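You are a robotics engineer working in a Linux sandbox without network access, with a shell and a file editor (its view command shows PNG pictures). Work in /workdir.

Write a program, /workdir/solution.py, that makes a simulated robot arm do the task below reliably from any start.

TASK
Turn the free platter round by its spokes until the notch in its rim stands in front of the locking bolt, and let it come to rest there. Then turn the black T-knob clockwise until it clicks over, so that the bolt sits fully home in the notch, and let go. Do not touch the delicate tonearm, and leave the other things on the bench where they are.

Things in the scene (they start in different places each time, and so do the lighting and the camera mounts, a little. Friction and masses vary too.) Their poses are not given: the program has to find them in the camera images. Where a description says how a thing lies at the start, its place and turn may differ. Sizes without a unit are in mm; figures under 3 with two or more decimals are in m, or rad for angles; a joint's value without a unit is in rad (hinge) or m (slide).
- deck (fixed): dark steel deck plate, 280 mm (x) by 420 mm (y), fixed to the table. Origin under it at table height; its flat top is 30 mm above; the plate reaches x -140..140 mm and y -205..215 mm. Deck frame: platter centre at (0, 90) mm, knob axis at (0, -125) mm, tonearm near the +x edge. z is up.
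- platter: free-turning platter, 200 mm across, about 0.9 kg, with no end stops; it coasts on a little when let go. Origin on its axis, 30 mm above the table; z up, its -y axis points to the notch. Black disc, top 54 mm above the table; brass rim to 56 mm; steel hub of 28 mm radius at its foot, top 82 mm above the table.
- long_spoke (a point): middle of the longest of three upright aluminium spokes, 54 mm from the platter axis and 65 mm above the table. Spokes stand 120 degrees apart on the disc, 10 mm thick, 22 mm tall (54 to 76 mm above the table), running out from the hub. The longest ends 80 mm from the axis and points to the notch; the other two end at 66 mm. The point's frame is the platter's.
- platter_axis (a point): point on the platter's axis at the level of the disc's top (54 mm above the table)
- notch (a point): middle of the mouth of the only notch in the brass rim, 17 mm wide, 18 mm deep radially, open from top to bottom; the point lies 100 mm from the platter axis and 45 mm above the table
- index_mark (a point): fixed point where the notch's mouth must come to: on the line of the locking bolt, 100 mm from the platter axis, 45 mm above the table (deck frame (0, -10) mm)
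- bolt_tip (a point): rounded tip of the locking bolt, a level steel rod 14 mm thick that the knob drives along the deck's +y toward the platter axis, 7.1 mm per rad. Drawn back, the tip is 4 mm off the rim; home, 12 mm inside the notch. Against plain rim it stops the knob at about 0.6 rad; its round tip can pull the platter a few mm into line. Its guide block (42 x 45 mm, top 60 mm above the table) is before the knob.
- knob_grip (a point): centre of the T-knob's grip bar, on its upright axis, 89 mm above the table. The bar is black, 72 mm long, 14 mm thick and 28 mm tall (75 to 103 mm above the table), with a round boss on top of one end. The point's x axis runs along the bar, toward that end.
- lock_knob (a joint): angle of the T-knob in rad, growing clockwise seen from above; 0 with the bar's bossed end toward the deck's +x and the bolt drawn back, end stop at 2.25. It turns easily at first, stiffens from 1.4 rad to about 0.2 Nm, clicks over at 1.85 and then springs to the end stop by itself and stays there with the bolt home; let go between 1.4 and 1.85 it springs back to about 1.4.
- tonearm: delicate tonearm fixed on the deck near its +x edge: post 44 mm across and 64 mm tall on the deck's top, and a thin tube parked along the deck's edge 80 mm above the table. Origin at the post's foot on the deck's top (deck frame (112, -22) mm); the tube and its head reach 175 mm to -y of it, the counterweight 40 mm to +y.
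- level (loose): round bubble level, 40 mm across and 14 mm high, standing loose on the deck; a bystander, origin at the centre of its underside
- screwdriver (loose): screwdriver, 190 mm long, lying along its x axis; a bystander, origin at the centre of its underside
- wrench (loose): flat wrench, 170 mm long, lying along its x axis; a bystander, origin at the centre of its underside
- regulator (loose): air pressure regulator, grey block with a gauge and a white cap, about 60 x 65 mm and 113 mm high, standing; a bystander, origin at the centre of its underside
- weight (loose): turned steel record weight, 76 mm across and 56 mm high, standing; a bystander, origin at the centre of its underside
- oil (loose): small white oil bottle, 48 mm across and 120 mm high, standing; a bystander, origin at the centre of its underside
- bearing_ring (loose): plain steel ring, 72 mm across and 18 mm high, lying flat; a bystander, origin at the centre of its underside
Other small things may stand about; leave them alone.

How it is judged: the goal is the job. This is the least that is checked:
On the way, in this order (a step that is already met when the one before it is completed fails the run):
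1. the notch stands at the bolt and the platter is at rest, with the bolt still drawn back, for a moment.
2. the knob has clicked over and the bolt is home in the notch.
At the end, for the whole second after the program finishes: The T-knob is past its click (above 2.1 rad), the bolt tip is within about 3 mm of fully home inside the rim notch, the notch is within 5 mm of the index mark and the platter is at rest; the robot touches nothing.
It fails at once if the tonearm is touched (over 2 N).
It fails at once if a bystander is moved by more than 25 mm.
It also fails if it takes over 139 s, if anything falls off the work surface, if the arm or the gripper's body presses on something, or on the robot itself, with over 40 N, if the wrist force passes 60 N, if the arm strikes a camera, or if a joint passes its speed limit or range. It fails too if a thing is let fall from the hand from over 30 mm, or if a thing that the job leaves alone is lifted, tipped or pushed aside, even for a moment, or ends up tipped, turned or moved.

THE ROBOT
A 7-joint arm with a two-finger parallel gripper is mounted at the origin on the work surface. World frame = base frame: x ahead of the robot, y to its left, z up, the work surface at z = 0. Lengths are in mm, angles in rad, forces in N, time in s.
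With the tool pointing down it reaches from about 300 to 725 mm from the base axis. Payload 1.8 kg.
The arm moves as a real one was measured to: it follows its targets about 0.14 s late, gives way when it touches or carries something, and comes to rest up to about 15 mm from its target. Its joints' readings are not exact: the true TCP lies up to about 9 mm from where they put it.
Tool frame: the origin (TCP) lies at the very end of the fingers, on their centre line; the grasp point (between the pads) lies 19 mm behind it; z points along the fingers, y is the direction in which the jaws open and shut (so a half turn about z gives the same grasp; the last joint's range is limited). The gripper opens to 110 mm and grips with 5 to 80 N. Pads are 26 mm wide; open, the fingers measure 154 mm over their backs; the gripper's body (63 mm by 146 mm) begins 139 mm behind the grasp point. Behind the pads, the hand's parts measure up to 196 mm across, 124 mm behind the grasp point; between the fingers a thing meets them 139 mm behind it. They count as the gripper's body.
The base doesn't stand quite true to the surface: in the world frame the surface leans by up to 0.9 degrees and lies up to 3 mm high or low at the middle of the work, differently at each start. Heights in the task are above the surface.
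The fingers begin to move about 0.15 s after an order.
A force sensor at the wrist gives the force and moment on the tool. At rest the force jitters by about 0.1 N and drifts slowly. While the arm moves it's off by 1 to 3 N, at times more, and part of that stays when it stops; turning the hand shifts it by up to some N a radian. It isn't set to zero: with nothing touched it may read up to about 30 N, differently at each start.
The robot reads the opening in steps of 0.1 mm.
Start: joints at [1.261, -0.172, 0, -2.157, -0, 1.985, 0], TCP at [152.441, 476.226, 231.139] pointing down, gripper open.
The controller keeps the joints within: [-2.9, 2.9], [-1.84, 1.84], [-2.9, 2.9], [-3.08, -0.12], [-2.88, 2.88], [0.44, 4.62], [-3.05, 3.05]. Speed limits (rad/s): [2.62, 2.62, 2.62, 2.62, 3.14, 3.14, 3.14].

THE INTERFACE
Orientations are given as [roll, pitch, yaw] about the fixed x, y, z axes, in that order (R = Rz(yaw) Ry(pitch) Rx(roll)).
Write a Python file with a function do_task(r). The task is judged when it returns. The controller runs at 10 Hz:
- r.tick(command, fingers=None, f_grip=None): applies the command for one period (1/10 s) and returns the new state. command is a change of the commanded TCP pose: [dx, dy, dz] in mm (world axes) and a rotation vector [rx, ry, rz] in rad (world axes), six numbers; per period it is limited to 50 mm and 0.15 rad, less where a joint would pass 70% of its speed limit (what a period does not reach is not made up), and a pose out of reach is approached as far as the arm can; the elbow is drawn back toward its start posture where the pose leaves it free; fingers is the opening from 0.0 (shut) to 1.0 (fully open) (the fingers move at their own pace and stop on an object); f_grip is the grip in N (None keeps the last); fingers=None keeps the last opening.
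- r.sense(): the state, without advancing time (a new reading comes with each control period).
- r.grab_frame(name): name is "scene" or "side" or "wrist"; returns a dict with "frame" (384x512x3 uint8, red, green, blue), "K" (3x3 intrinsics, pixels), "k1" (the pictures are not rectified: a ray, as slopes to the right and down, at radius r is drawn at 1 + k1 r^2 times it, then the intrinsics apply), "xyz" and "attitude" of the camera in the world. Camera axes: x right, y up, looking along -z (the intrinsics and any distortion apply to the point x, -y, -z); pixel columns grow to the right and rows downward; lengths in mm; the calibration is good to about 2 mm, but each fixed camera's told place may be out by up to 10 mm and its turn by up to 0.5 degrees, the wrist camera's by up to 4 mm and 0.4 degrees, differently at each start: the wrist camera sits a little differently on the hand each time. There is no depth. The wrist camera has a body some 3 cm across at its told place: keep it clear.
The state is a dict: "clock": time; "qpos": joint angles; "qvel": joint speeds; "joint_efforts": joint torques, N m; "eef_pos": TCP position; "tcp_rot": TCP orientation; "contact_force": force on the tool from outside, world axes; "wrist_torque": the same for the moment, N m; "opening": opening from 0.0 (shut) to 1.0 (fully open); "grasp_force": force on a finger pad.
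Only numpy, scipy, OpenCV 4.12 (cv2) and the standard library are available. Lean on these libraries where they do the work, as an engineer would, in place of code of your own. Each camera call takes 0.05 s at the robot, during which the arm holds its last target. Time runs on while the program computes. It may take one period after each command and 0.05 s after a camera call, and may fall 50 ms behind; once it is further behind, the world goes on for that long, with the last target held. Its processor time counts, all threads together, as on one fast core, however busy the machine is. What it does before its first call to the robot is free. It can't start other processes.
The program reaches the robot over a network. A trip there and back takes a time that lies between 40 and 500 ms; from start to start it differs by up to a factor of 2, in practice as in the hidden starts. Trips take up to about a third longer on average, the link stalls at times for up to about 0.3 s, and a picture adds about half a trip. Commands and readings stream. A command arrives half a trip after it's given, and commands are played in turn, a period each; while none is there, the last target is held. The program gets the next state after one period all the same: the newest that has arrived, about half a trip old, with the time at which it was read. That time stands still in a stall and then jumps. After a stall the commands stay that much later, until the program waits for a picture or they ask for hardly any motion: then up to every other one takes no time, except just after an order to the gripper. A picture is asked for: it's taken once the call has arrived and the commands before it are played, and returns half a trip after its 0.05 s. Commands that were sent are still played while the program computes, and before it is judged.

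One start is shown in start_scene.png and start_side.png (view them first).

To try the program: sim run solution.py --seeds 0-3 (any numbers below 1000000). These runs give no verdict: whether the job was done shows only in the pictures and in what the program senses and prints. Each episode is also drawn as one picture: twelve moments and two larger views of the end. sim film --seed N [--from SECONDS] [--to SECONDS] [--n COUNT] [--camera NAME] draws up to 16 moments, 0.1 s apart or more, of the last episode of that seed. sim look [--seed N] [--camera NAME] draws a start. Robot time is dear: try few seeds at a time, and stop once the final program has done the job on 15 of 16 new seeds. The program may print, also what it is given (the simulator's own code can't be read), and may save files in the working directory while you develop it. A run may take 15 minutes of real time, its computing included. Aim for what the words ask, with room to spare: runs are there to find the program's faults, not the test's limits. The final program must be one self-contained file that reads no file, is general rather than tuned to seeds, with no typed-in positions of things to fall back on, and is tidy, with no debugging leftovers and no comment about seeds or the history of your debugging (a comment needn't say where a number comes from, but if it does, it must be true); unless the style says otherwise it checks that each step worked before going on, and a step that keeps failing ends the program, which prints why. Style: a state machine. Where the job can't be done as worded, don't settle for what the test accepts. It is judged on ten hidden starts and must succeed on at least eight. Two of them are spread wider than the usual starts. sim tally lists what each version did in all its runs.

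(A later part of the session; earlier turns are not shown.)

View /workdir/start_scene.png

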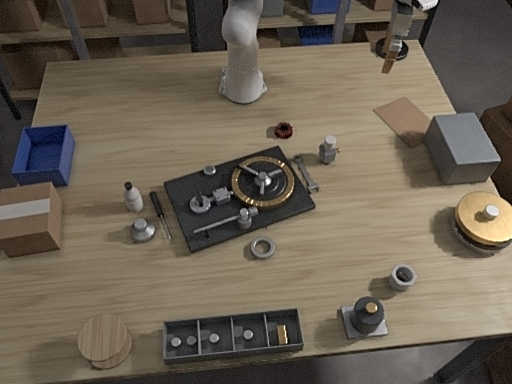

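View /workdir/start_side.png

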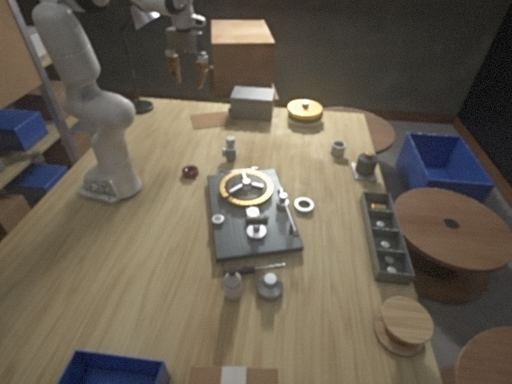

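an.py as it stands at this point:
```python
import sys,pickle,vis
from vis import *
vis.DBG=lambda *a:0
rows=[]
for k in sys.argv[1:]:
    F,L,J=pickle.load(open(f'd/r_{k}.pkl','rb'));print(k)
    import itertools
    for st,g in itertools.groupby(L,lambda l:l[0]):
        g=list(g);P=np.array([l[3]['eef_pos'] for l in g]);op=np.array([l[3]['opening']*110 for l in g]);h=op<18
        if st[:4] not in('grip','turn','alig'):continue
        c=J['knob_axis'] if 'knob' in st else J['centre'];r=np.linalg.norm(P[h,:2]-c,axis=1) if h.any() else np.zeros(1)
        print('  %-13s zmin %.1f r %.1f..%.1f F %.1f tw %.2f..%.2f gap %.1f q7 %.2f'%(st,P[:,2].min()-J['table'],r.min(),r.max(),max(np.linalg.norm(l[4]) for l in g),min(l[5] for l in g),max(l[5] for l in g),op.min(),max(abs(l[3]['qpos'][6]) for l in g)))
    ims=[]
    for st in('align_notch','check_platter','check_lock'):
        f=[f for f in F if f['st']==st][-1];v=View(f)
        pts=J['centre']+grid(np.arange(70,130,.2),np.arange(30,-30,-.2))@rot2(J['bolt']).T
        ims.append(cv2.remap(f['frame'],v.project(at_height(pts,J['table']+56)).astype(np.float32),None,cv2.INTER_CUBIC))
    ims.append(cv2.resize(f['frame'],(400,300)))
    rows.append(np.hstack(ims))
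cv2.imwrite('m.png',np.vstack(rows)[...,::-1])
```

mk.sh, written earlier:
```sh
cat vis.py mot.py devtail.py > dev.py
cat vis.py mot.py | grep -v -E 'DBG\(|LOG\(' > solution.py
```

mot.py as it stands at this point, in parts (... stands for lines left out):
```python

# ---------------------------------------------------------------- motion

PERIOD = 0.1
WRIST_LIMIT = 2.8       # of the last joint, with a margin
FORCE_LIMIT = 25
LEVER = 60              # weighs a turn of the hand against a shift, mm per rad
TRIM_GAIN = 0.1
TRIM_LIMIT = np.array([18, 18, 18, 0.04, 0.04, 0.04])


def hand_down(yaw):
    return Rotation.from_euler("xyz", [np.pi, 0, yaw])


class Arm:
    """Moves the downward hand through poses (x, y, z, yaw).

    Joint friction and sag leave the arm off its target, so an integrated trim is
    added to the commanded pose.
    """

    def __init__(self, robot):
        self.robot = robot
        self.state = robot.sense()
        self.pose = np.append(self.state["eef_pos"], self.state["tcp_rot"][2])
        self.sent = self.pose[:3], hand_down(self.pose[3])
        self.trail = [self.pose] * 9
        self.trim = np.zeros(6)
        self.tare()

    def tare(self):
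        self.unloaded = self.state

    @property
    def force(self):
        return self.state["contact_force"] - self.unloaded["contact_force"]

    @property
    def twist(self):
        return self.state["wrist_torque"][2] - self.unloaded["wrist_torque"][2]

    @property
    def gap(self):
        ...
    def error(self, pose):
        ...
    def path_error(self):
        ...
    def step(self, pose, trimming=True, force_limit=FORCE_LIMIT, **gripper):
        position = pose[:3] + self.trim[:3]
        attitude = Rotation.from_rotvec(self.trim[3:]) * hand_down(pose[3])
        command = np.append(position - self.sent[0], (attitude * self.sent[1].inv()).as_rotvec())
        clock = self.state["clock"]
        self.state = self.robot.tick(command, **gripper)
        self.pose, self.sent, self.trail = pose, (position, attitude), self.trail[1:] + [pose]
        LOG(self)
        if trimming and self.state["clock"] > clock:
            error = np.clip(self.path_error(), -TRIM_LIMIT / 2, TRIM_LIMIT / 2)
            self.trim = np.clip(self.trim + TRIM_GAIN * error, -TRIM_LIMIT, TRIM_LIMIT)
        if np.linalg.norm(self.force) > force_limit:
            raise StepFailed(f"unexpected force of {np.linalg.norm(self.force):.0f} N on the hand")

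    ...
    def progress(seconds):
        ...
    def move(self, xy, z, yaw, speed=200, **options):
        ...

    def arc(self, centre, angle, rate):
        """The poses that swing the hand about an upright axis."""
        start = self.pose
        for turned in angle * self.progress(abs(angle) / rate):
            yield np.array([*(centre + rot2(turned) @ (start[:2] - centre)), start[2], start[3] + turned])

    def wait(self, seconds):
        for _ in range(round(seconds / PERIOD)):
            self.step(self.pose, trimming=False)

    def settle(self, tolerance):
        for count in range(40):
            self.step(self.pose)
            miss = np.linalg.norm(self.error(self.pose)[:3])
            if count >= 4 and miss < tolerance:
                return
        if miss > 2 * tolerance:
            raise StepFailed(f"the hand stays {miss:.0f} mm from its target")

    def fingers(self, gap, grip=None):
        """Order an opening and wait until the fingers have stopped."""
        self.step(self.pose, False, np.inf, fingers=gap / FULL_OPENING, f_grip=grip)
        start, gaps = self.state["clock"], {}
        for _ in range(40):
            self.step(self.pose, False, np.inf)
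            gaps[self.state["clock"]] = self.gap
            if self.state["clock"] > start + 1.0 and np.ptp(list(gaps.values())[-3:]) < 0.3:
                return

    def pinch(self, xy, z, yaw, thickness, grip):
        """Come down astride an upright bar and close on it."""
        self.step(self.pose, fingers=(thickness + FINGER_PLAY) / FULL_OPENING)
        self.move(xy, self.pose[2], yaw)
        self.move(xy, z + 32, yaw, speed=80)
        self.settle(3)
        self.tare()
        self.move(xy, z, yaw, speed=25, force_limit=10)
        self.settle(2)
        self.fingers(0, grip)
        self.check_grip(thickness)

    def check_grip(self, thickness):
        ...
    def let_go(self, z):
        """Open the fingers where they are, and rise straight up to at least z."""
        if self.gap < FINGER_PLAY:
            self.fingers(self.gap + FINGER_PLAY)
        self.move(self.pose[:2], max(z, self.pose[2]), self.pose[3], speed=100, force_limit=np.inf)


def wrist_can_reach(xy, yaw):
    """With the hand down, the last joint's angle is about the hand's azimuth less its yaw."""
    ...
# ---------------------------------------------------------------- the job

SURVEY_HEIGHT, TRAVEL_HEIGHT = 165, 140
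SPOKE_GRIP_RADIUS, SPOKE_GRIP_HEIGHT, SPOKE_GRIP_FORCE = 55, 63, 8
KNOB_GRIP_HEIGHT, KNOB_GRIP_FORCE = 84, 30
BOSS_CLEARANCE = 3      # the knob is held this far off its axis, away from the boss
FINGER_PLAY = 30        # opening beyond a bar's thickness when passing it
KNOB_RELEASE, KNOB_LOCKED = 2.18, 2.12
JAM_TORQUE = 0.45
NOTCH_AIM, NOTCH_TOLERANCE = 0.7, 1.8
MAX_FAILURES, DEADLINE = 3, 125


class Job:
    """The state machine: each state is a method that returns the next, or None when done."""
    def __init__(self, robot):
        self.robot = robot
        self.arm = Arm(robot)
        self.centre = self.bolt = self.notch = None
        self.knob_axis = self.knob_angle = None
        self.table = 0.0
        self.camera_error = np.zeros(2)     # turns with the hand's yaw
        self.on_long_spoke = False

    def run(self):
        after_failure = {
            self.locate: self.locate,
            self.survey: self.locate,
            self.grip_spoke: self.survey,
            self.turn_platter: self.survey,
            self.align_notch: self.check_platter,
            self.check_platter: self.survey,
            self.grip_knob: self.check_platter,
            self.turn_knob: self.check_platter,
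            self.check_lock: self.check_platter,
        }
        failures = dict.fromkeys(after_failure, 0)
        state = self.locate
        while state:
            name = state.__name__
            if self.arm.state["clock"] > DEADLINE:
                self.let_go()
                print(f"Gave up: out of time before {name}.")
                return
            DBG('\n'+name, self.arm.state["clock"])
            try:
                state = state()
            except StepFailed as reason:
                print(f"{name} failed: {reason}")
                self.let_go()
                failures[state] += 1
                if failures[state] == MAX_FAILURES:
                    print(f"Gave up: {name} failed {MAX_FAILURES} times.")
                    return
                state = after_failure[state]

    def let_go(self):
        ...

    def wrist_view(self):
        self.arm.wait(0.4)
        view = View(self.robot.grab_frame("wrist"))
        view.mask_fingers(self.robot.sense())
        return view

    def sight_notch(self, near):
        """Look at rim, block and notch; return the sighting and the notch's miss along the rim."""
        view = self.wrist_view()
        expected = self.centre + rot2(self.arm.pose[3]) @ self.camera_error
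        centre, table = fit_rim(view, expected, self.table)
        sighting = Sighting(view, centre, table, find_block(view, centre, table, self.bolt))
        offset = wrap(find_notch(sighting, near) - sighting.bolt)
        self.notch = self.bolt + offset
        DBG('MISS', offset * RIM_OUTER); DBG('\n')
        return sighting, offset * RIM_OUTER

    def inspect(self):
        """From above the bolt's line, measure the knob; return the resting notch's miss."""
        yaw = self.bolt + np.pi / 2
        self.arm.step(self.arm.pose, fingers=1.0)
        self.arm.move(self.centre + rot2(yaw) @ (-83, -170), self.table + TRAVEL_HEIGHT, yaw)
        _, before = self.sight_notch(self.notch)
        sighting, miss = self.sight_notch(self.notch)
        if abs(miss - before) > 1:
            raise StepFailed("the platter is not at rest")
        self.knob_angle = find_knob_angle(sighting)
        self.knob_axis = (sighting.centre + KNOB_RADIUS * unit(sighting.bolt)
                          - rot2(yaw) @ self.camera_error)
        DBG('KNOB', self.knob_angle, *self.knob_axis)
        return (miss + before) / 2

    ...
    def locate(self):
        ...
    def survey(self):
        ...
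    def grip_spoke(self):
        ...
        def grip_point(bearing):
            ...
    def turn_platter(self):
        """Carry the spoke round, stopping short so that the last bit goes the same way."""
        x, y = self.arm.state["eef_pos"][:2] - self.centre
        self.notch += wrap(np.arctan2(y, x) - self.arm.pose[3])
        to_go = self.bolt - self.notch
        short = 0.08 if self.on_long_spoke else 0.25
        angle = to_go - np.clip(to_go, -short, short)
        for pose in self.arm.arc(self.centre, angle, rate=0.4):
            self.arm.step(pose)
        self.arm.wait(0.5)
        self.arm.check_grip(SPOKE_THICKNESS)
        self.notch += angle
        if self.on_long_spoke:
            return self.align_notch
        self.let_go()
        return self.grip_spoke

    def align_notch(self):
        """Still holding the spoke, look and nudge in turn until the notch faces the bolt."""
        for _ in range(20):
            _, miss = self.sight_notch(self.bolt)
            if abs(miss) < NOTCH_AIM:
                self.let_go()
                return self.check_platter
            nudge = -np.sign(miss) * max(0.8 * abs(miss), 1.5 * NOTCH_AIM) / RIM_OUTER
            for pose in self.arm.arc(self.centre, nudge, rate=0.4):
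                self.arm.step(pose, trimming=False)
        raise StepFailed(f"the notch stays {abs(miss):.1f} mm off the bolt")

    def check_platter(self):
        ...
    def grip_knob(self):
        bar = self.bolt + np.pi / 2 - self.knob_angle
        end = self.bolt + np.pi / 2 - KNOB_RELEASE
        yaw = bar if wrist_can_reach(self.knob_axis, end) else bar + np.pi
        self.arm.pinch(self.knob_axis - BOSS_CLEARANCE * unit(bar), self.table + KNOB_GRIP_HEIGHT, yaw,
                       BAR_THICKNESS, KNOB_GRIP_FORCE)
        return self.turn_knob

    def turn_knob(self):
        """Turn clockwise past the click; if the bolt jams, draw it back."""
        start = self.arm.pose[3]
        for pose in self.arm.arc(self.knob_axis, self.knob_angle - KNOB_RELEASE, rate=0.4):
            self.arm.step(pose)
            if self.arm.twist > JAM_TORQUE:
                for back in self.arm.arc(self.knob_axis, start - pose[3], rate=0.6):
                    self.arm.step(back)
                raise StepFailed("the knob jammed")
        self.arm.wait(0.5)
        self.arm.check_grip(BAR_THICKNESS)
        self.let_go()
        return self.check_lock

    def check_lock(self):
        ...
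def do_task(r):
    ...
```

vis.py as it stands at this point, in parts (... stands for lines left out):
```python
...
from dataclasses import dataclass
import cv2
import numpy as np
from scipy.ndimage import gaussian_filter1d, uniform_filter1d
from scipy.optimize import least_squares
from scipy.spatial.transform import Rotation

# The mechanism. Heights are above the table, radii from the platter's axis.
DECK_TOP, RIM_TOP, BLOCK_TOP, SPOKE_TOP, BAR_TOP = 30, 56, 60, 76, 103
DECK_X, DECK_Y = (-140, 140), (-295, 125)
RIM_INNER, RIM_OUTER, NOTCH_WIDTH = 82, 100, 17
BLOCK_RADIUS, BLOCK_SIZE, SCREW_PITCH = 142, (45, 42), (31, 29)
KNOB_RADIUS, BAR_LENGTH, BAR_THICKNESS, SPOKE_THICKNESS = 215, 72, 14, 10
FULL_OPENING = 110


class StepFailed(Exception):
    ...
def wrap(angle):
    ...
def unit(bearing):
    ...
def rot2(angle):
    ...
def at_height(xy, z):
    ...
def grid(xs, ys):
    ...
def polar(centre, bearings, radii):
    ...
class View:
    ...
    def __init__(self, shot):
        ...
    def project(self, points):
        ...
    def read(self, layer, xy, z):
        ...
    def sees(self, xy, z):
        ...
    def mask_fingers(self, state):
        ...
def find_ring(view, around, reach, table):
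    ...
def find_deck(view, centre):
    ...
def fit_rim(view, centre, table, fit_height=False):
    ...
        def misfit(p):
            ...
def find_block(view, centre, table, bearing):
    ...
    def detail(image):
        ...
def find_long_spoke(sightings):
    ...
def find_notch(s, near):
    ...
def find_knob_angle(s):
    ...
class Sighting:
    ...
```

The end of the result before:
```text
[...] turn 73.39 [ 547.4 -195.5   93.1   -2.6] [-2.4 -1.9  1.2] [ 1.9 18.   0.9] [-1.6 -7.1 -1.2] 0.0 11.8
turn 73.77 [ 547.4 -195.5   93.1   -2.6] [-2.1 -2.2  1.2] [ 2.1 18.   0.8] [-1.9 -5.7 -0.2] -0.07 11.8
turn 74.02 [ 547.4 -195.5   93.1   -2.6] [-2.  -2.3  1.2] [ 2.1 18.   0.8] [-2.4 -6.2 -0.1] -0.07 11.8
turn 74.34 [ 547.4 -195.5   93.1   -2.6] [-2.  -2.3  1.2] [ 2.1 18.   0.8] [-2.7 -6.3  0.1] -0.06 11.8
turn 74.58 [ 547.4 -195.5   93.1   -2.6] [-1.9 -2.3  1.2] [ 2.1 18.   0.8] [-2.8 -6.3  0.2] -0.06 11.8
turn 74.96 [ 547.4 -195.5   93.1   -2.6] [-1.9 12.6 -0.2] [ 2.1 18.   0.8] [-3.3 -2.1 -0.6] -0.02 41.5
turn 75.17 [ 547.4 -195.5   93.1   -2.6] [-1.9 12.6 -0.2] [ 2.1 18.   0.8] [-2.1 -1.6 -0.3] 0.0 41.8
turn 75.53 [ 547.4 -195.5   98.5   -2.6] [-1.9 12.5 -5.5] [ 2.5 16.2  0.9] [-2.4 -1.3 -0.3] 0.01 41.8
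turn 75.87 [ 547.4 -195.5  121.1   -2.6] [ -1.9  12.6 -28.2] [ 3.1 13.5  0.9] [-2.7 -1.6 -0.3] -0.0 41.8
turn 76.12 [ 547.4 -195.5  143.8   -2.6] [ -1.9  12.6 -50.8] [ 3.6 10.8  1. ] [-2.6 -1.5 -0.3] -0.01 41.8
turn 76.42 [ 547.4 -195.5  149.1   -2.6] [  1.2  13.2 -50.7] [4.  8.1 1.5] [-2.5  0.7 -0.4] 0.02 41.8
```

```bash
cd /workdir; python3 - <<'E'
s=open('mot.py').read()
def R(a,b):
    global s
    assert s.count(a)>=1,a
    s=s.replace(a,b)
R("TRIM_GAIN = 0.1","TRIM_GAIN = 0.08")
R("    added to the commanded pose.\n","    added to the commanded pose. It is frozen while the hand holds something, which\n    would wind it up.\n")
R("[self.pose] * 9","[self.pose] * 12")
R("        self.trim = np.zeros(6)\n","        self.trim = np.zeros(6)\n        self.holding = False\n")
R("if trimming and self.state","if trimming and not self.holding and self.state")
R("self.arm.step(pose, trimming=False)","self.arm.step(pose)")
a=s.index("    def fingers(");b=s.index("    def pinch(")
s=s[:a]+'''    def fingers(self, gap, speed, grip=None):
        """Take the opening to gap at the given speed and wait until the fingers have stopped."""
        steps = int(abs(gap - self.gap) / (speed * PERIOD)) + 1
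        for order in np.linspace(self.gap, gap, steps + 1)[1:]:
            self.step(self.pose, False, np.inf, fingers=order / FULL_OPENING, f_grip=grip)
        start, gaps = self.state["clock"], {}
        for _ in range(40):
            self.step(self.pose, False, np.inf)
            gaps[self.state["clock"]] = self.gap
            if self.state["clock"] > start + 1.0 and np.ptp(list(gaps.values())[-3:]) < 0.3:
                return

'''+s[b:]
R("""        self.settle(2)
        self.fingers(0, grip)
""","""        self.settle(2.5)
        self.holding = True
        self.fingers(0, speed=40, grip=grip)
""")
R("""        if self.gap < FINGER_PLAY:
            self.fingers(self.gap + FINGER_PLAY)
""","""        if self.holding:
            self.fingers(self.gap + FINGER_PLAY, speed=150)
            self.holding = False
""")
R("force_limit=np.inf)\n\n\ndef wrist","force_limit=np.inf)\n        self.tare()\n\n\ndef wrist") if 0 else None
R("55, 63, 8","55, 64, 10");R("= 84, 30","= 85, 30");R("JAM_TORQUE = 0.45","JAM_TORQUE = 0.55       # N m")
R("def sight_notch(self, near):","def sight_notch(self, near, fit_height=False):")
R("fit_rim(view, expected, self.table)","fit_rim(view, expected, self.table, fit_height)")
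R("self.sight_notch(self.notch)","self.sight_notch(self.notch, fit_height=True)")
R("self.knob_axis = self.knob_angle = None","self.knob_axis = self.knob_angle = self.knob_height = None")
R("        DBG('KNOB', self.knob_angle, *self.knob_axis)","        self.knob_height = sighting.table + KNOB_GRIP_HEIGHT\n        DBG('KNOB', self.knob_angle, *self.knob_axis, sighting.table)")
R("unit(bar), self.table + KNOB_GRIP_HEIGHT, yaw","unit(bar), self.knob_height, yaw")
R("self.align_notch: self.check_platter","self.align_notch: self.survey")
R("self.check_platter: self.survey","self.check_platter: self.grip_spoke")
open('mot.py','w').write(s)
s=open('vis.py').read()
R("RIM_INNER, RIM_OUTER, NOTCH_WIDTH = 82, 100, 17","RIM_INNER, RIM_OUTER = 82, 100\nNOTCH_WIDTH = 15        # halfway in: it narrows from its mouth")
open('vis.py','w').write(s)
s=open('an.py').read()
R("    ims=[]\n","""    op=np.array([l[3]['opening']*110 for l in L]);P=np.array([l[3]['eef_pos'] for l in L])
    print('  spring',[np.round(P[i+3]-P[i-1],1).tolist() for i in np.nonzero((op[:-1]<15)&(op[1:]>=15))[0]])
    ims=[]
""")
open('an.py','w').write(s)
E
sh mk.sh; sim run dev.py --seeds 2-5 | tee o.txt; python3 an.py $(grep -oP 'file \K\d+' o.txt)
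```

View /workdir/m.png

```text
seed 2: ran (86.06 s, 0.15 s of it while the program computed)
  peaks (forces smoothed over 0.04 s; joint_speed as a share of its limit): {'wrist_N': 6.63, 'joint_speed': 0.39}
  printed:
     
    locate 0.00 ring 0.84 deck 0.79 
    survey 0.00 ring 0.81 rim 293.00 0.32 0.41 block 0.63 140.80 S 609.10 134.82 5.67 -191.90 
     ring 0.83 rim 299.00 0.14 0.36 block 0.62 141.60 S 602.94 137.56 5.86 -191.60 
     ring 0.83 rim 302.00 0.31 0.59 block 0.73 142.00 S 605.73 143.88 7.06 -191.31 
     spokes 1.09 0.06 0.91 3.00 2.20 3.00 SURVEY 607.43 139.33 -3.77 -3.03 5.86 -1.92 -1.44 
    grip_spoke 10.73 
    turn_platter 23.58 
    grip_spoke 30.40 
    turn_platter 44.86 
    align_notch 46.43 rim 114.00 0.51 0.16 block 0.80 142.40 notch 13.81 0.06 MISS -16.30 
     rim 117.00 0.72 -0.14 block 0.78 141.60 notch 14.29 0.06 MISS -4.69 
     rim 118.00 0.51 -0.34 block 0.77 141.20 notch 14.45 0.07 MISS -0.76 
     rim 117.00 0.51 -0.31 block 0.77 141.60 notch 14.29 0.06 MISS 0.09 
     
    check_platter 55.60 rim 317.00 0.35 0.42 block 0.83 142.80 notch 13.33 0.02 MISS 0.52 
     rim 317.00 0.31 0.45 block 0.82 142.80 notch 13.01 0.03 MISS 0.44 
     knob 0.75 0.28 KNOB 0.20 535.66 -65.29 6.86 
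    grip_knob 59.08 
    turn_knob 71.17 
    check_lock 79.75 rim 315.00 0.33 0.43 block 0.81 142.80 notch 13.49 0.08 MISS 0.44 
     rim 315.00 0.32 0.45 block 0.82 142.80 notch 13.17 0.08 MISS 0.44 
     knob 0.92 0.31 KNOB 2.26 535.59 -65.29 6.88Locked: knob at 2.26 rad, notch 0.4 mm off the bolt's line.
    file 93430
seed 3: ran (66.46 s, 0.16 s of it while the program computed)
  peaks (forces smoothed over 0.04 s; joint_speed as a share of its limit): {'wrist_N': 6.92, 'joint_speed': 0.42}
  printed:
     
    locate 0.00 ring 0.81 deck 0.78 
    survey 0.00 ring 0.86 rim 315.00 0.33 0.33 block 0.70 141.60 S 598.17 98.78 6.10 -150.66 
     ring 0.82 rim 296.00 0.29 0.27 block 0.70 142.80 S 595.86 98.02 4.72 -150.38 
     ring 0.78 rim 290.00 0.24 0.26 block 0.67 142.80 S 595.56 100.57 5.74 -150.66 
     spokes 1.08 0.09 0.98 3.00 2.00 2.40 SURVEY 596.84 99.59 -1.02 -1.32 5.74 -1.51 -1.02 
    grip_spoke 10.63 
    turn_platter 24.96 
    align_notch 28.45 rim 125.00 0.78 -0.10 block 0.76 142.00 notch 14.29 0.05 MISS -15.38 
     rim 123.00 0.44 0.13 block 0.76 142.40 notch 14.13 0.05 MISS -3.01 
     rim 123.00 0.39 0.15 block 0.75 142.80 notch 14.29 0.05 MISS -0.47 
     
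    check_platter 35.80 rim 316.00 0.40 0.26 block 0.79 143.20 notch 13.33 0.03 MISS -0.73 
     rim 316.00 0.37 0.28 block 0.78 143.20 notch 13.17 0.03 MISS -0.73 
     knob 0.65 0.37 KNOB 0.06 611.35 -117.19 6.06 
    grip_knob 39.27 
    turn_knob 51.48 
    check_lock 60.38 rim 314.00 0.41 0.26 block 0.79 143.20 notch 12.85 0.08 MISS -0.39 
     rim 313.00 0.38 0.27 block 0.79 143.20 notch 13.17 0.08 MISS -0.56 
     knob 0.94 0.24 KNOB 2.26 611.24 -117.30 5.89Locked: knob at 2.26 rad, notch 0.5 mm off the bolt's line.
    file 28994
seed 4: ran (91.97 s, 0.17 s of it while the program computed)
  peaks (forces smoothed over 0.04 s; joint_speed as a share of its limit): {'wrist_N': 6.91, 'joint_speed': 0.4}
  printed:
     
    locate 0.00 ring 0.76 deck 0.66 
    survey 0.00 ring 0.81 rim 303.00 0.17 0.18 block 0.75 142.00 S 615.89 56.29 4.98 -191.70 
     ring 0.83 rim 319.00 0.17 0.16 block 0.73 142.00 S 613.76 55.59 4.63 -191.70 
     ring 0.77 rim 302.00 0.19 0.14 block 0.74 142.40 S 613.19 57.92 4.95 -191.71 
     spokes 0.06 0.97 0.95 2.80 3.00 3.00 SURVEY 614.55 57.06 -0.28 -1.58 4.95 -1.92 -2.74 
    grip_spoke 11.06 
    turn_platter 25.40 
    grip_spoke 35.60 
    turn_platter 50.10 
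    align_notch 51.70 rim 121.00 0.22 0.02 block 0.77 142.40 notch 14.61 0.16 MISS -16.39 
     rim 123.00 0.31 -0.08 block 0.74 142.40 notch 14.93 0.18 MISS -4.52 
     rim 123.00 0.26 -0.01 block 0.72 142.40 notch 14.77 0.17 MISS -0.87 
     rim 120.00 0.42 -0.13 block 0.74 142.40 notch 14.93 0.17 MISS 0.37 
     
    check_platter 61.19 rim 315.00 0.27 0.25 block 0.81 142.80 notch 14.13 0.11 MISS 0.54 
     rim 315.00 0.27 0.22 block 0.82 142.80 notch 13.81 0.10 MISS 0.54 
     knob 0.84 0.29 KNOB 0.08 541.36 -146.92 4.89 
    grip_knob 64.67 
    turn_knob 76.91 
    check_lock 85.79 rim 314.00 0.24 0.20 block 0.80 142.80 notch 13.97 0.08 MISS 0.46 
     rim 313.00 0.26 0.21 block 0.80 142.80 notch 13.81 0.08 MISS 0.46 
     knob 0.93 0.41 KNOB 2.26 541.34 -146.99 4.86Locked: knob at 2.26 rad, notch 0.5 mm off the bolt's line.
    file 46682
seed 5: ran (74.08 s, 0.17 s of it while the program computed)
  peaks (forces smoothed over 0.04 s; joint_speed as a share of its limit): {'wrist_N': 7.67, 'joint_speed': 0.41}
  printed:
     
    locate 0.00 ring 0.85 deck 0.83 
    survey 0.00 ring 0.87 rim 314.00 0.27 0.20 block 0.72 140.80 S 560.59 64.04 3.61 -175.95 
     ring 0.84 rim 311.00 0.26 0.23 block 0.68 141.60 S 559.02 59.19 3.52 -174.82 
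     ring 0.78 rim 294.00 0.23 0.29 block 0.76 142.00 S 554.63 60.55 4.75 -175.38 
     spokes 0.05 1.03 1.00 3.00 3.00 3.00 SURVEY 557.52 62.26 2.16 -2.68 3.61 -1.75 2.84 
    grip_spoke 11.20 
    turn_platter 26.52 
    align_notch 34.51 rim 116.00 0.13 0.14 block 0.70 142.40 notch 14.29 0.06 MISS 15.51 
     rim 117.00 0.17 0.16 block 0.76 142.40 notch 14.13 0.05 MISS 2.27 
     rim 117.00 0.16 0.12 block 0.75 142.40 notch 13.81 0.06 MISS 0.52 
     
    check_platter 42.55 rim 316.00 0.28 0.23 block 0.79 142.40 notch 13.17 0.04 MISS 0.35 
     rim 316.00 0.27 0.27 block 0.79 142.40 notch 13.01 0.03 MISS 0.37 
     knob 0.67 0.33 KNOB 0.08 518.15 -152.19 4.92 
    grip_knob 46.17 
    turn_knob 58.44 
    check_lock 67.51 rim 316.00 0.29 0.28 block 0.81 142.40 notch 12.85 0.07 MISS 0.47 
     rim 316.00 0.28 0.21 block 0.80 142.40 notch 13.01 0.07 MISS 0.39 
     knob 0.86 0.27 KNOB 2.26 518.61 -152.45 4.83Locked: knob at 2.26 rad, notch 0.4 mm off the bolt's line.
    file 11198
seed 2 drawn, picture: /workdir/pics/film_11_2.png
seed 3 drawn, picture: /workdir/pics/film_11_3.png
seed 4 drawn, picture: /workdir/pics/film_11_4.png
seed 5 drawn, picture: /workdir/pics/film_11_5.png
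4 run
93430
  grip_spoke    zmin 63.5 r 55.2..55.3 F 1.7 tw -0.00..0.06 gap 8.5 q7 2.07
  turn_platter  zmin 62.9 r 53.5..55.3 F 2.8 tw -0.05..0.06 gap 8.5 q7 1.38
  grip_spoke    zmin 59.2 r 54.7..54.8 F 2.3 tw -0.03..0.01 gap 8.4 q7 2.32
  turn_platter  zmin 64.2 r 54.7..54.9 F 6.2 tw -0.11..-0.00 gap 8.4 q7 2.32
  align_notch   zmin 64.4 r 54.9..55.3 F 6.7 tw -0.17..0.01 gap 8.7 q7 2.19
  grip_knob     zmin 82.9 r 2.7..3.1 F 1.9 tw -0.02..0.03 gap 11.8 q7 0.43
  turn_knob     zmin 85.6 r 1.6..3.1 F 7.6 tw -0.14..0.28 gap 11.8 q7 2.39
  spring [[2.9, -2.6, -1.0], [-1.6, -0.3, 0.6], [-0.1, 0.0, -0.0]]
28994
  grip_spoke    zmin 60.5 r 54.5..54.6 F 2.6 tw -0.01..0.04 gap 8.2 q7 2.65
  turn_platter  zmin 63.7 r 54.6..55.0 F 7.4 tw -0.13..-0.00 gap 8.1 q7 2.65
  align_notch   zmin 64.7 r 54.4..54.7 F 5.0 tw -0.12..0.02 gap 8.4 q7 1.70
  grip_knob     zmin 82.0 r 2.4..2.5 F 2.8 tw -0.01..0.03 gap 11.8 q7 0.20
  turn_knob     zmin 84.9 r 1.1..2.5 F 4.9 tw -0.15..0.27 gap 11.8 q7 1.90
  spring [[-1.4, -0.6, 1.0], [0.4, 2.1, 0.0]]
46682
  grip_spoke    zmin 60.7 r 54.0..54.0 F 2.8 tw -0.01..0.11 gap 8.9 q7 2.61
  turn_platter  zmin 62.7 r 53.0..54.6 F 7.2 tw -0.13..-0.00 gap 8.9 q7 2.61
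  grip_spoke    zmin 59.6 r 54.5..54.6 F 2.8 tw -0.08..0.02 gap 8.8 q7 2.18
  turn_platter  zmin 63.6 r 54.5..54.7 F 6.5 tw -0.15..-0.00 gap 8.8 q7 2.18
  align_notch   zmin 63.8 r 54.7..54.8 F 7.1 tw -0.20..-0.00 gap 8.9 q7 2.05
  grip_knob     zmin 81.5 r 2.7..2.8 F 4.1 tw -0.08..0.03 gap 11.9 q7 0.22
  turn_knob     zmin 84.6 r 1.3..2.8 F 7.5 tw -0.09..0.32 gap 11.9 q7 2.23
  spring [[-2.0, -2.7, 1.0], [-1.3, -0.0, 0.8], [-0.0, 0.0, 0.0]]
11198
  grip_spoke    zmin 63.0 r 55.6..56.0 F 2.5 tw -0.48..0.02 gap 8.8 q7 1.81
  turn_platter  zmin 61.1 r 55.7..57.4 F 8.0 tw -0.21..-0.01 gap 8.8 q7 1.62
  align_notch   zmin 61.1 r 57.4..57.6 F 8.6 tw -0.50..-0.19 gap 9.2 q7 1.81
  grip_knob     zmin 82.8 r 3.0..3.1 F 1.9 tw -0.22..0.04 gap 11.8 q7 0.05
  turn_knob     zmin 85.9 r 2.9..3.0 F 7.3 tw -0.44..0.04 gap 11.8 q7 2.05
  spring [[6.5, 10.5, 0.6], [0.0, -0.0, 0.0]]
```

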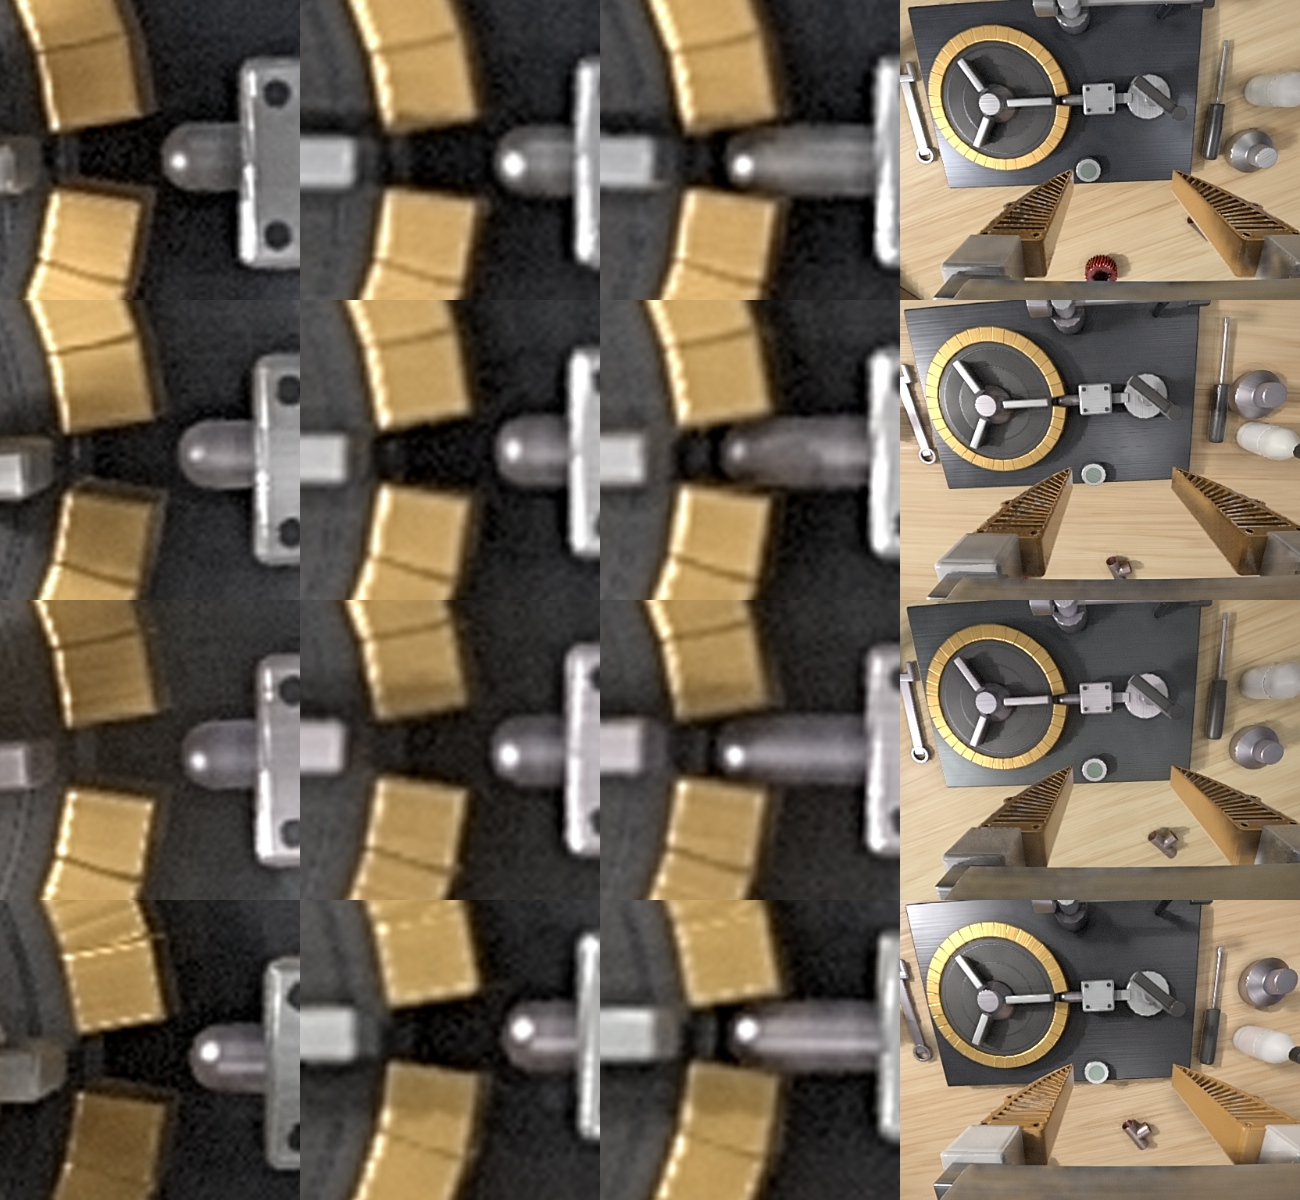

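```bash
cd /workdir; python3 -c "
import pickle,numpy as np,glob
from vis import *
np.set_printoptions(precision=1,suppress=True,linewidth=200)
F,L,J=pickle.load(open('d/r_11198.pkl','rb'))
for i,l in enumerate(L):
    if l[0]=='align_notch' and i%2==0 or l[0][:4]=='turn' and i%4==0: print(l[0][:6],round(l[3]['clock'],2),l[3]['eef_pos']-l[1][:3],round(wrap(l[3]['tcp_rot'][2]-l[1][3]),3),l[2][:3],l[4],round(l[5],2),round(l[3]['opening']*110,1),round(l[3]['joint_efforts'][6],2))
for g in glob.glob('d/r_*'):
    F,L,J=pickle.load(open(g,'rb'));S=[l for l in L if l[0]=='survey']
    y=np.unwrap([l[3]['tcp_rot'][2] for l in S]);print(g,np.polyfit(y,[[*l[4],l[5]*10] for l in S],1)[0], [round(float(l[5]),2) for l in L if l[0]=='turn_knob'][:64:4])
"
```

```text
turn_p 26.62 [ 1.   0.5 -1. ] -0.004 [ 7.1  5.7 -0.4] [-1.  -0.5  0.8] -0.05 8.8 0.18
turn_p 26.99 [-2.8  2.7 -1. ] 0.076 [ 7.1  5.7 -0.4] [-1.1 -0.4  0.7] -0.05 8.8 0.19
turn_p 27.42 [-9.1  7.5 -0.9] 0.208 [ 7.1  5.7 -0.4] [-0.4 -0.3 -0.3] -0.01 8.8 0.41
turn_p 27.81 [-9.2  9.9 -0.9] 0.248 [ 7.1  5.7 -0.4] [-1.3 -0.7 -0.2] -0.04 8.8 0.34
turn_p 28.22 [-8.1 11.8 -1. ] 0.266 [ 7.1  5.7 -0.4] [-1.4  0.1  1.7] -0.04 8.8 0.35
turn_p 28.56 [-7.  13.9 -1. ] 0.29 [ 7.1  5.7 -0.4] [-1.7 -0.   0.8] -0.07 8.8 0.35
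turn_p 28.97 [-4.6 14.8 -1.1] 0.287 [ 7.1  5.7 -0.4] [-1.5 -0.8  0.7] -0.07 8.8 0.36
turn_p 29.39 [-2.1 14.9 -1.2] 0.278 [ 7.1  5.7 -0.4] [-1.6 -1.   0.2] -0.08 8.8 0.38
turn_p 29.68 [-0.2 17.6 -1.3] 0.321 [ 7.1  5.7 -0.4] [-0.8 -0.6  0.2] -0.09 8.8 0.39
turn_p 30.2 [ 2.8 15.2 -1.4] 0.277 [ 7.1  5.7 -0.4] [-1.3 -0.5  0.9] -0.11 8.8 0.42
turn_p 30.6 [ 5.4 15.  -1.5] 0.278 [ 7.1  5.7 -0.4] [-1.3 -0.7  1.9] -0.13 8.8 0.44
turn_p 30.95 [ 8.3 15.6 -1.8] 0.3 [ 7.1  5.7 -0.4] [-3.3 -1.7  3.8] -0.12 8.9 0.48
turn_p 31.42 [10.8 13.6 -2. ] 0.277 [ 7.1  5.7 -0.4] [-4.5 -0.9  4.8] -0.1 9.1 0.55
turn_p 31.78 [13.6 12.7 -2.2] 0.292 [ 7.1  5.7 -0.4] [-4.5 -2.4  4.4] -0.09 9.2 0.58
turn_p 32.08 [16.9 11.9 -2.3] 0.332 [ 7.1  5.7 -0.4] [-3.9 -2.3  3.7] -0.11 9.2 0.57
turn_p 32.58 [17.4  7.8 -2.4] 0.292 [ 7.1  5.7 -0.4] [-3.  -2.4  4.5] -0.12 9.5 0.61
turn_p 33.0 [18.6  4.9 -2.6] 0.284 [ 7.1  5.7 -0.4] [-3.2 -2.7  3.9] -0.13 9.6 0.62
turn_p 33.41 [19.4  1.8 -2.7] 0.279 [ 7.1  5.7 -0.4] [-4.1 -4.7  4.3] -0.15 9.7 0.62
turn_p 33.79 [17.3 -1.  -2.8] 0.236 [ 7.1  5.7 -0.4] [-2.9 -6.2  4.2] -0.16 9.7 0.63
turn_p 34.21 [ 8.3 -2.5 -2.9] 0.081 [ 7.1  5.7 -0.4] [-4.2 -5.2  4.4] -0.18 9.6 0.59
align_ 34.61 [ 3.4 -2.7 -2.9] 0.007 [ 7.1  5.7 -0.4] [-3.6 -5.2  4.1] -0.2 9.4 0.59
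align_ 34.76 [ 3.2 -2.6 -2.9] 0.003 [ 7.1  5.7 -0.4] [-3.6 -5.4  4.2] -0.19 9.4 0.6
align_ 35.77 [ 3.3 -2.7 -2.9] 0.003 [ 7.1  5.7 -0.4] [-3.7 -5.3  4.1] -0.19 9.4 0.6
align_ 35.92 [ 4.2 -2.8 -2.9] 0.02 [ 7.1  5.7 -0.4] [-3.8 -5.2  4.1] -0.2 9.4 0.61
align_ 36.15 [ 6.6 -3.1 -2.9] 0.064 [ 7.1  5.7 -0.4] [-3.8 -5.2  4.1] -0.19 9.4 0.61
align_ 36.38 [ 8.9 -3.5 -2.9] 0.106 [ 7.1  5.7 -0.4] [-3.5 -5.6  4.2] -0.19 9.4 0.62
align_ 36.52 [ 9.3 -3.7 -2.9] 0.113 [ 7.1  5.7 -0.4] [-3.8 -5.6  4.4] -0.2 9.5 0.63
align_ 36.78 [ 6.7 -3.6 -2.9] 0.066 [ 7.1  5.7 -0.4] [-4.2 -6.   4.5] -0.19 9.5 0.6
align_ 36.98 [ 3.9 -3.2 -2.9] 0.026 [ 7.1  5.7 -0.4] [-3.9 -5.4  4.3] -0.21 9.2 0.58
align_ 37.94 [ 2.3 -3.  -2.9] 0.002 [ 7.1  5.7 -0.4] [-4.3 -5.7  3.9] -0.21 9.2 0.59
align_ 38.18 [ 2.6 -3.1 -2.9] 0.008 [ 7.1  5.7 -0.4] [-4.1 -5.7  4.2] -0.22 9.2 0.59
align_ 38.39 [ 3.1 -3.2 -2.9] 0.016 [ 7.1  5.7 -0.4] [-4.1 -5.7  4.2] -0.22 9.2 0.59
align_ 38.59 [ 3.1 -3.2 -2.9] 0.017 [ 7.1  5.7 -0.4] [-3.9 -5.9  4.4] -0.21 9.2 0.6
align_ 38.8 [ 2.7 -3.2 -2.9] 0.01 [ 7.1  5.7 -0.4] [-4.2 -5.8  4.6] -0.22 9.2 0.58
align_ 38.97 [ 2.4 -3.1 -2.9] 0.004 [ 7.1  5.7 -0.4] [-4.1 -5.5  4.1] -0.22 9.2 0.58
align_ 40.05 [ 2.2 -3.1 -2.9] 0.001 [ 7.1  5.7 -0.4] [-4.  -5.7  4.3] -0.22 9.2 0.58
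align_ 40.23 [ 2.2 -3.1 -2.9] 0.001 [ 7.1  5.7 -0.4] [-4.  -5.6  4.4] -0.22 9.2 0.58
align_ 40.41 [ 2.2 -3.1 -2.9] 0.001 [ 7.1  5.7 -0.4] [-3.4 -5.3  2.9] -0.32 9.8 0.56
align_ 40.62 [ 8.4  5.2 -2.3] -0.001 [ 7.1  5.7 -0.4] [0.3 0.  0.4] -0.5 34.8 0.37
align_ 40.81 [ 8.7  7.7 -2.3] -0.001 [ 7.1  5.7 -0.4] [-0.1 -1.3  0.1] -0.49 39.1 0.38
align_ 41.04 [ 8.8  7.3 -2.3] -0.001 [ 7.1  5.7 -0.4] [-0.2 -1.2  0. ] -0.5 39.3 0.37
align_ 41.19 [ 8.8  7.  -2.6] -0.002 [ 7.1  5.7 -0.4] [ 0.2 -1.2  0.1] -0.5 39.3 0.37
align_ 41.42 [ 8.8  7.1 -7.7] -0.002 [ 5.7  4.6 -0. ] [ 0.  -0.9  0.2] -0.49 39.3 0.37
align_ 41.61 [  8.8   7.2 -21.6] -0.002 [4.3 3.4 0.3] [ 0.  -1.1  0.1] -0.49 39.3 0.38
align_ 41.83 [  8.8   7.3 -40.3] -0.002 [2.9 2.3 0.7] [-0.1 -1.1  0.1] -0.5 39.3 0.38
align_ 42.01 [  8.8   7.  -58.9] -0.002 [1.5 1.1 1.1] [-0.2 -1.1  0. ] -0.49 39.3 0.36
align_ 42.23 [ 10.3   6.4 -66.4] -0.004 [0.1 0.  1.3] [-0.5 -1.  -0.9] -0.49 39.3 0.36
align_ 42.44 [  7.5   6.3 -53.4] -0.004 [-1.3 -1.   1.3] [-0.4 -0.9 -1.6] -0.49 39.3 0.35
turn_k 58.59 [ 0.4 -0.4 -0.4] 0.006 [-3.8  1.9  5.9] [ 0.3 -0.8  0. ] 0.01 11.8 -0.33
turn_k 58.93 [ 0.3 -0.7 -0.4] 0.117 [-3.8  1.9  5.9] [ 0.2 -0.8 -0.1] 0.02 11.8 -0.32
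turn_k 59.42 [ 0.1 -1.1 -0.4] 0.258 [-3.8  1.9  5.9] [ 0.6 -0.1 -0.1] 0.04 11.8 0.45
turn_k 59.78 [-0.1 -1.2 -0.4] 0.295 [-3.8  1.9  5.9] [ 0.1 -0.1  0.6] 0.01 11.8 0.41
turn_k 60.23 [-0.2 -1.  -0.4] 0.284 [-3.8  1.9  5.9] [ 1.1 -0.3  0.1] -0.03 11.8 0.44
turn_k 60.61 [-0.4 -1.  -0.3] 0.308 [-3.8  1.9  5.9] [ 1.2  0.9 -0.3] -0.06 11.8 0.41
turn_k 61.02 [-0.4 -0.8 -0.3] 0.301 [-3.8  1.9  5.9] [ 1.   0.4 -1. ] -0.1 11.8 0.42
turn_k 61.34 [-0.6 -0.8 -0.3] 0.334 [-3.8  1.9  5.9] [ 1.4  0.3 -1.5] -0.13 11.8 0.41
turn_k 61.84 [-0.5 -0.6 -0.3] 0.294 [-3.8  1.9  5.9] [ 1.4  0.4 -1.6] -0.17 11.8 0.41
turn_k 62.23 [-0.5 -0.4 -0.3] 0.3 [-3.8  1.9  5.9] [ 1.7  0.3 -2.7] -0.19 11.8 0.41
turn_k 62.65 [-0.5 -0.3 -0.3] 0.29 [-3.8  1.9  5.9] [ 2.   0.4 -3.3] -0.22 11.8 0.42
turn_k 62.99 [-0.6 -0.  -0.3] 0.317 [-3.8  1.9  5.9] [ 3.2  0.4 -3.9] -0.09 11.8 0.57
turn_k 63.32 [-0.7  0.2 -0.2] 0.351 [-3.8  1.9  5.9] [ 2.8 -0.4 -4.2] -0.02 11.9 0.63
turn_k 63.83 [-0.6  0.3 -0.2] 0.301 [-3.8  1.9  5.9] [ 2.9 -0.2 -4.9] -0.15 11.8 0.52
turn_k 64.23 [-0.3  0.2 -0.2] 0.215 [-3.8  1.9  5.9] [ 3.4 -1.8 -5.9] -0.34 11.8 0.34
turn_k 64.64 [ 0.1 -0.2 -0.2] 0.065 [-3.8  1.9  5.9] [ 3.5 -1.7 -5. ] -0.41 11.8 0.22
turn_k 65.04 [ 0.3 -0.3 -0.2] 0.021 [-3.8  1.9  5.9] [ 3.3 -1.4 -5.4] -0.41 11.8 0.26
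turn_k 65.44 [ 0.3 -0.3 -0.2] 0.019 [-3.8  1.9  5.9] [ 3.5 -1.7 -5.1] -0.44 11.8 0.22
turn_k 65.83 [ 0.3 -0.3 -0.1] 0.019 [-3.8  1.9  5.9] [-0.1 -0.6  0.2] -0.26 40.4 0.24
turn_k 66.12 [ 0.3 -0.3 -0.1] 0.019 [-3.8  1.9  5.9] [-0.2 -0.6  0.3] -0.27 41.8 0.24
turn_k 66.63 [ 0.3 -0.3 -5.3] 0.019 [-3.8  2.   5.9] [-0.1 -0.6  0.2] -0.26 41.8 0.24
turn_k 67.05 [  0.3  -0.3 -35.6] 0.019 [-3.9  2.1  5.9] [-0.2 -0.7  0.3] -0.27 41.8 0.3
turn_k 67.41 [ -2.4   0.7 -44. ] 0.017 [-3.7  2.   6. ] [-0.7 -1.2  0.1] -0.27 41.8 0.39
d/r_93430.pkl [ 0.1  0.2  0.  -0.2] [0.02, 0.01, 0.04, 0.04, 0.05, 0.06, 0.06, 0.06, 0.06, 0.06, 0.19, 0.28, 0.21, -0.01, -0.12, -0.12]
d/r_46682.pkl [-0.2 -0.4 -0.  -0.3] [-0.01, -0.01, 0.04, 0.05, 0.06, 0.07, 0.08, 0.08, 0.09, 0.1, 0.11, 0.22, 0.32, 0.23, 0.03, -0.07]
d/r_1233.pkl [ 0.5  0.1 -0.1  0.2] [0.01, 0.02, 0.04, 0.04, 0.04, 0.05, 0.05, 0.06, 0.07, 0.08, 0.25, 0.32, 0.23, 0.04, -0.04, -0.03]
d/r_11198.pkl [-0.3  0.1  0.   1.5] [0.01, 0.02, 0.03, 0.01, -0.03, -0.05, -0.1, -0.13, -0.16, -0.19, -0.21, -0.13, -0.03, -0.1, -0.29, -0.41]
d/r_94309.pkl [-0.1  0.9  0.  -0.2] [0.02, 0.03, 0.05, 0.06, 0.06, 0.06, 0.07, 0.07, 0.09, 0.1, 0.1, 0.28, 0.29, 0.18, 0.0, -0.08]
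d/r_28994.pkl [ 0.1  0.2  0.  -0.1] [0.01, 0.01, 0.04, 0.04, 0.04, 0.05, 0.05, 0.05, 0.04, 0.05, 0.05, 0.23, 0.26, 0.11, -0.06, -0.13]
```

```bash
cd /workdir; python3 - <<'E'
s=open('mot.py').read()
def R(a,b):
    global s
    assert s.count(a)==1,a
    s=s.replace(a,b)
R('''    @property
    def twist(self):
        return self.state["wrist_torque"][2] - self.unloaded["wrist_torque"][2]
''','''    @property
    def twist(self):
        return self.state["wrist_torque"][2]
''')
R('self.unloaded = self.state\n','self.unloaded = self.state["contact_force"]\n')
R('self.unloaded["contact_force"]','self.unloaded')
R("JAM_TORQUE = 0.55       # N m","JAM_TORQUE = 0.45       # N m gained within a second; the reading drifts as the hand turns")
R("        start = self.arm.pose[3]\n","        start, twists = self.arm.pose[3], []\n")
R("            if self.arm.twist > JAM_TORQUE:","            twists.append(self.arm.twist)\n            if twists[-1] - min(twists[-10:]) > JAM_TORQUE:")
R('''    def wait(self''','''    def ease_trim(self, direction):
        """Give up some of the trim along a level direction in which the hand is held fast."""
        self.trim[:2] -= TRIM_GAIN * (self.trim[:2] @ direction) * direction

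    def wait(self''')
R('''"""Carry the spoke round, stopping short so that the last bit goes the same way."""''','''"""Carry the spoke round until the notch has only a short run-up left."""''')
R('''        short = 0.08 if self.on_long_spoke else 0.25
        angle = to_go - np.clip(to_go, -short, short)
        for pose in self.arm.arc(self.centre, angle, rate=0.4):
            self.arm.step(pose)
''','''        if self.on_long_spoke:
            angle = to_go - np.clip(to_go, -RUN_UP, RUN_UP)
        else:
            angle = to_go + HANDOVER
        for pose in self.arm.arc(self.centre, angle, rate=0.4):
            self.arm.ease_trim(unit(pose[3]))
            self.arm.step(pose)
''')
R("KNOB_RELEASE, KNOB","RUN_UP = 0.1            # turn of the platter that is left to do by sight\nHANDOVER = 0.3          # a short spoke leaves the notch here, where the wrist reaches it\nKNOB_RELEASE, KNOB")
open('mot.py','w').write(s)
E
sh mk.sh; cat dev.py > jam.py; cat >> jam.py <<'E'
_al,_cp,_gs=Job.align_notch,Job.check_platter,Job.grip_spoke
def align_notch(s):
    if not hasattr(s,'once'):
        s.once=1;s.let_go();s.inspect();return s.grip_knob
    return _al(s)
def grip_spoke(s):
    if not hasattr(s,'touched'):
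        s.touched=1;a=s.arm;b=s.bolt+wrap(3*(s.notch+np.pi/3-s.bolt))/3;xy=s.centre+58*unit(b)
        a.move(xy,s.table+90,b,fingers=0.);a.move(xy,s.table+62,b,speed=40);a.wait(.5);a.tare()
        for i in range(50):
            a.step(a.pose-[0,0,.8,0],False)
            if a.force[2]>3:break
        print('TOUCH',a.state['eef_pos'][2]-s.table,a.force);s.let_go()
    return _gs(s)
Job.align_notch=align_notch;Job.grip_spoke=grip_spoke
E
sim run jam.py --seeds 3 | tee o.txt;  python3 -c "
import pickle
F,L,J=pickle.load(open('d/r_28994.pkl','rb'));print([round(float(l[5]),2) for l in L if l[0]=='turn_knob'][:70])"
```

```text
seed 3: ran (119.34 s, 0.3 s of it while the program computed)
  peaks (forces smoothed over 0.04 s; joint_speed as a share of its limit): {'wrist_N': 5.9, 'joint_speed': 0.42}
  printed:
     
    locate 0.00 ring 0.81 deck 0.78 
    survey 0.00 ring 0.86 rim 315.00 0.33 0.33 block 0.70 141.60 S 598.17 98.78 6.10 -150.66 
     ring 0.82 rim 296.00 0.29 0.27 block 0.70 142.80 S 595.86 98.02 4.72 -150.38 
     ring 0.78 rim 290.00 0.24 0.26 block 0.67 142.80 S 595.56 100.57 5.74 -150.66 
     spokes 1.08 0.09 0.98 3.00 2.00 2.40 SURVEY 596.84 99.59 -1.02 -1.32 5.74 -1.51 -1.02 
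    grip_spoke 10.63TOUCH 51.75042316482134 [ 0.06340761 -0.09834289  3.25810432]
     
    turn_platter 32.48 
    align_notch 35.84 rim 316.00 0.44 0.23 block 0.80 143.20 notch 13.33 0.04 MISS -17.77 
     rim 316.00 0.44 0.23 block 0.79 143.20 notch 13.33 0.06 MISS -17.85 
     knob 0.62 0.38 KNOB 0.06 611.33 -117.27 6.06 
    grip_knob 42.23 
    turn_knob 54.49turn_knob failed: the knob jammed
     
    check_platter 61.98 rim 315.00 0.48 0.24 block 0.78 142.80 notch 13.49 0.05 MISS -17.68 
     rim 315.00 0.44 0.26 block 0.79 143.20 notch 13.17 0.05 MISS -17.85 
     knob 0.62 0.38 KNOB 0.08 611.35 -117.30 5.88check_platter failed: the notch rests 17.8 mm off the bolt
     
    grip_spoke 65.88 
    turn_platter 79.79 
    align_notch 81.03 rim 120.00 0.83 -0.26 block 0.76 142.00 notch 14.29 0.05 MISS -12.00 
     rim 119.00 0.56 0.18 block 0.76 142.80 notch 13.97 0.05 MISS -1.69 
     rim 119.00 0.79 0.01 block 0.73 142.40 notch 14.13 0.05 MISS -0.21 
     
    check_platter 88.28 rim 315.00 0.45 0.27 block 0.78 142.80 notch 13.33 0.04 MISS -0.30 
     rim 315.00 0.44 0.24 block 0.78 142.80 notch 13.33 0.04 MISS -0.39 
     knob 0.59 0.36 KNOB 0.10 611.35 -117.38 6.19 
    grip_knob 91.82 
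    turn_knob 104.22 
    check_lock 113.11 rim 314.00 0.48 0.24 block 0.78 142.80 notch 13.81 0.07 MISS -0.56 
     rim 314.00 0.43 0.25 block 0.77 142.80 notch 13.65 0.07 MISS -0.47 
     knob 0.92 0.25 KNOB 2.26 611.24 -117.40 5.86Locked: knob at 2.26 rad, notch 0.5 mm off the bolt's line.
    file 28994
seed 3 drawn, picture: /workdir/pics/film_12_3.png
1 run
[0.01, 0.01, 0.01, 0.0, 0.01, 0.01, 0.02, 0.04, 0.03, 0.04, 0.04, 0.04, 0.04, 0.04, 0.04, 0.05, 0.05, 0.05, 0.04, 0.05, 0.05, 0.09, 0.19, 0.21, 0.31, 0.42, 0.51, 0.61, 0.68, 0.75, 0.8, 0.84, 0.87, 0.86, 0.86, 0.75, 0.7, 0.63, 0.45, 0.37, 0.27, 0.18, 0.07, -0.02, -0.03, -0.03, -0.04, -0.03, -0.04, -0.03, -0.03, -0.04, -0.03, -0.03, -0.02, -0.01, 0.0, 0.0, 0.01, 0.01, -0.0, 0.0, 0.0, -0.0, -0.0, 0.0, 0.01, 0.0, 0.01, 0.0]
```

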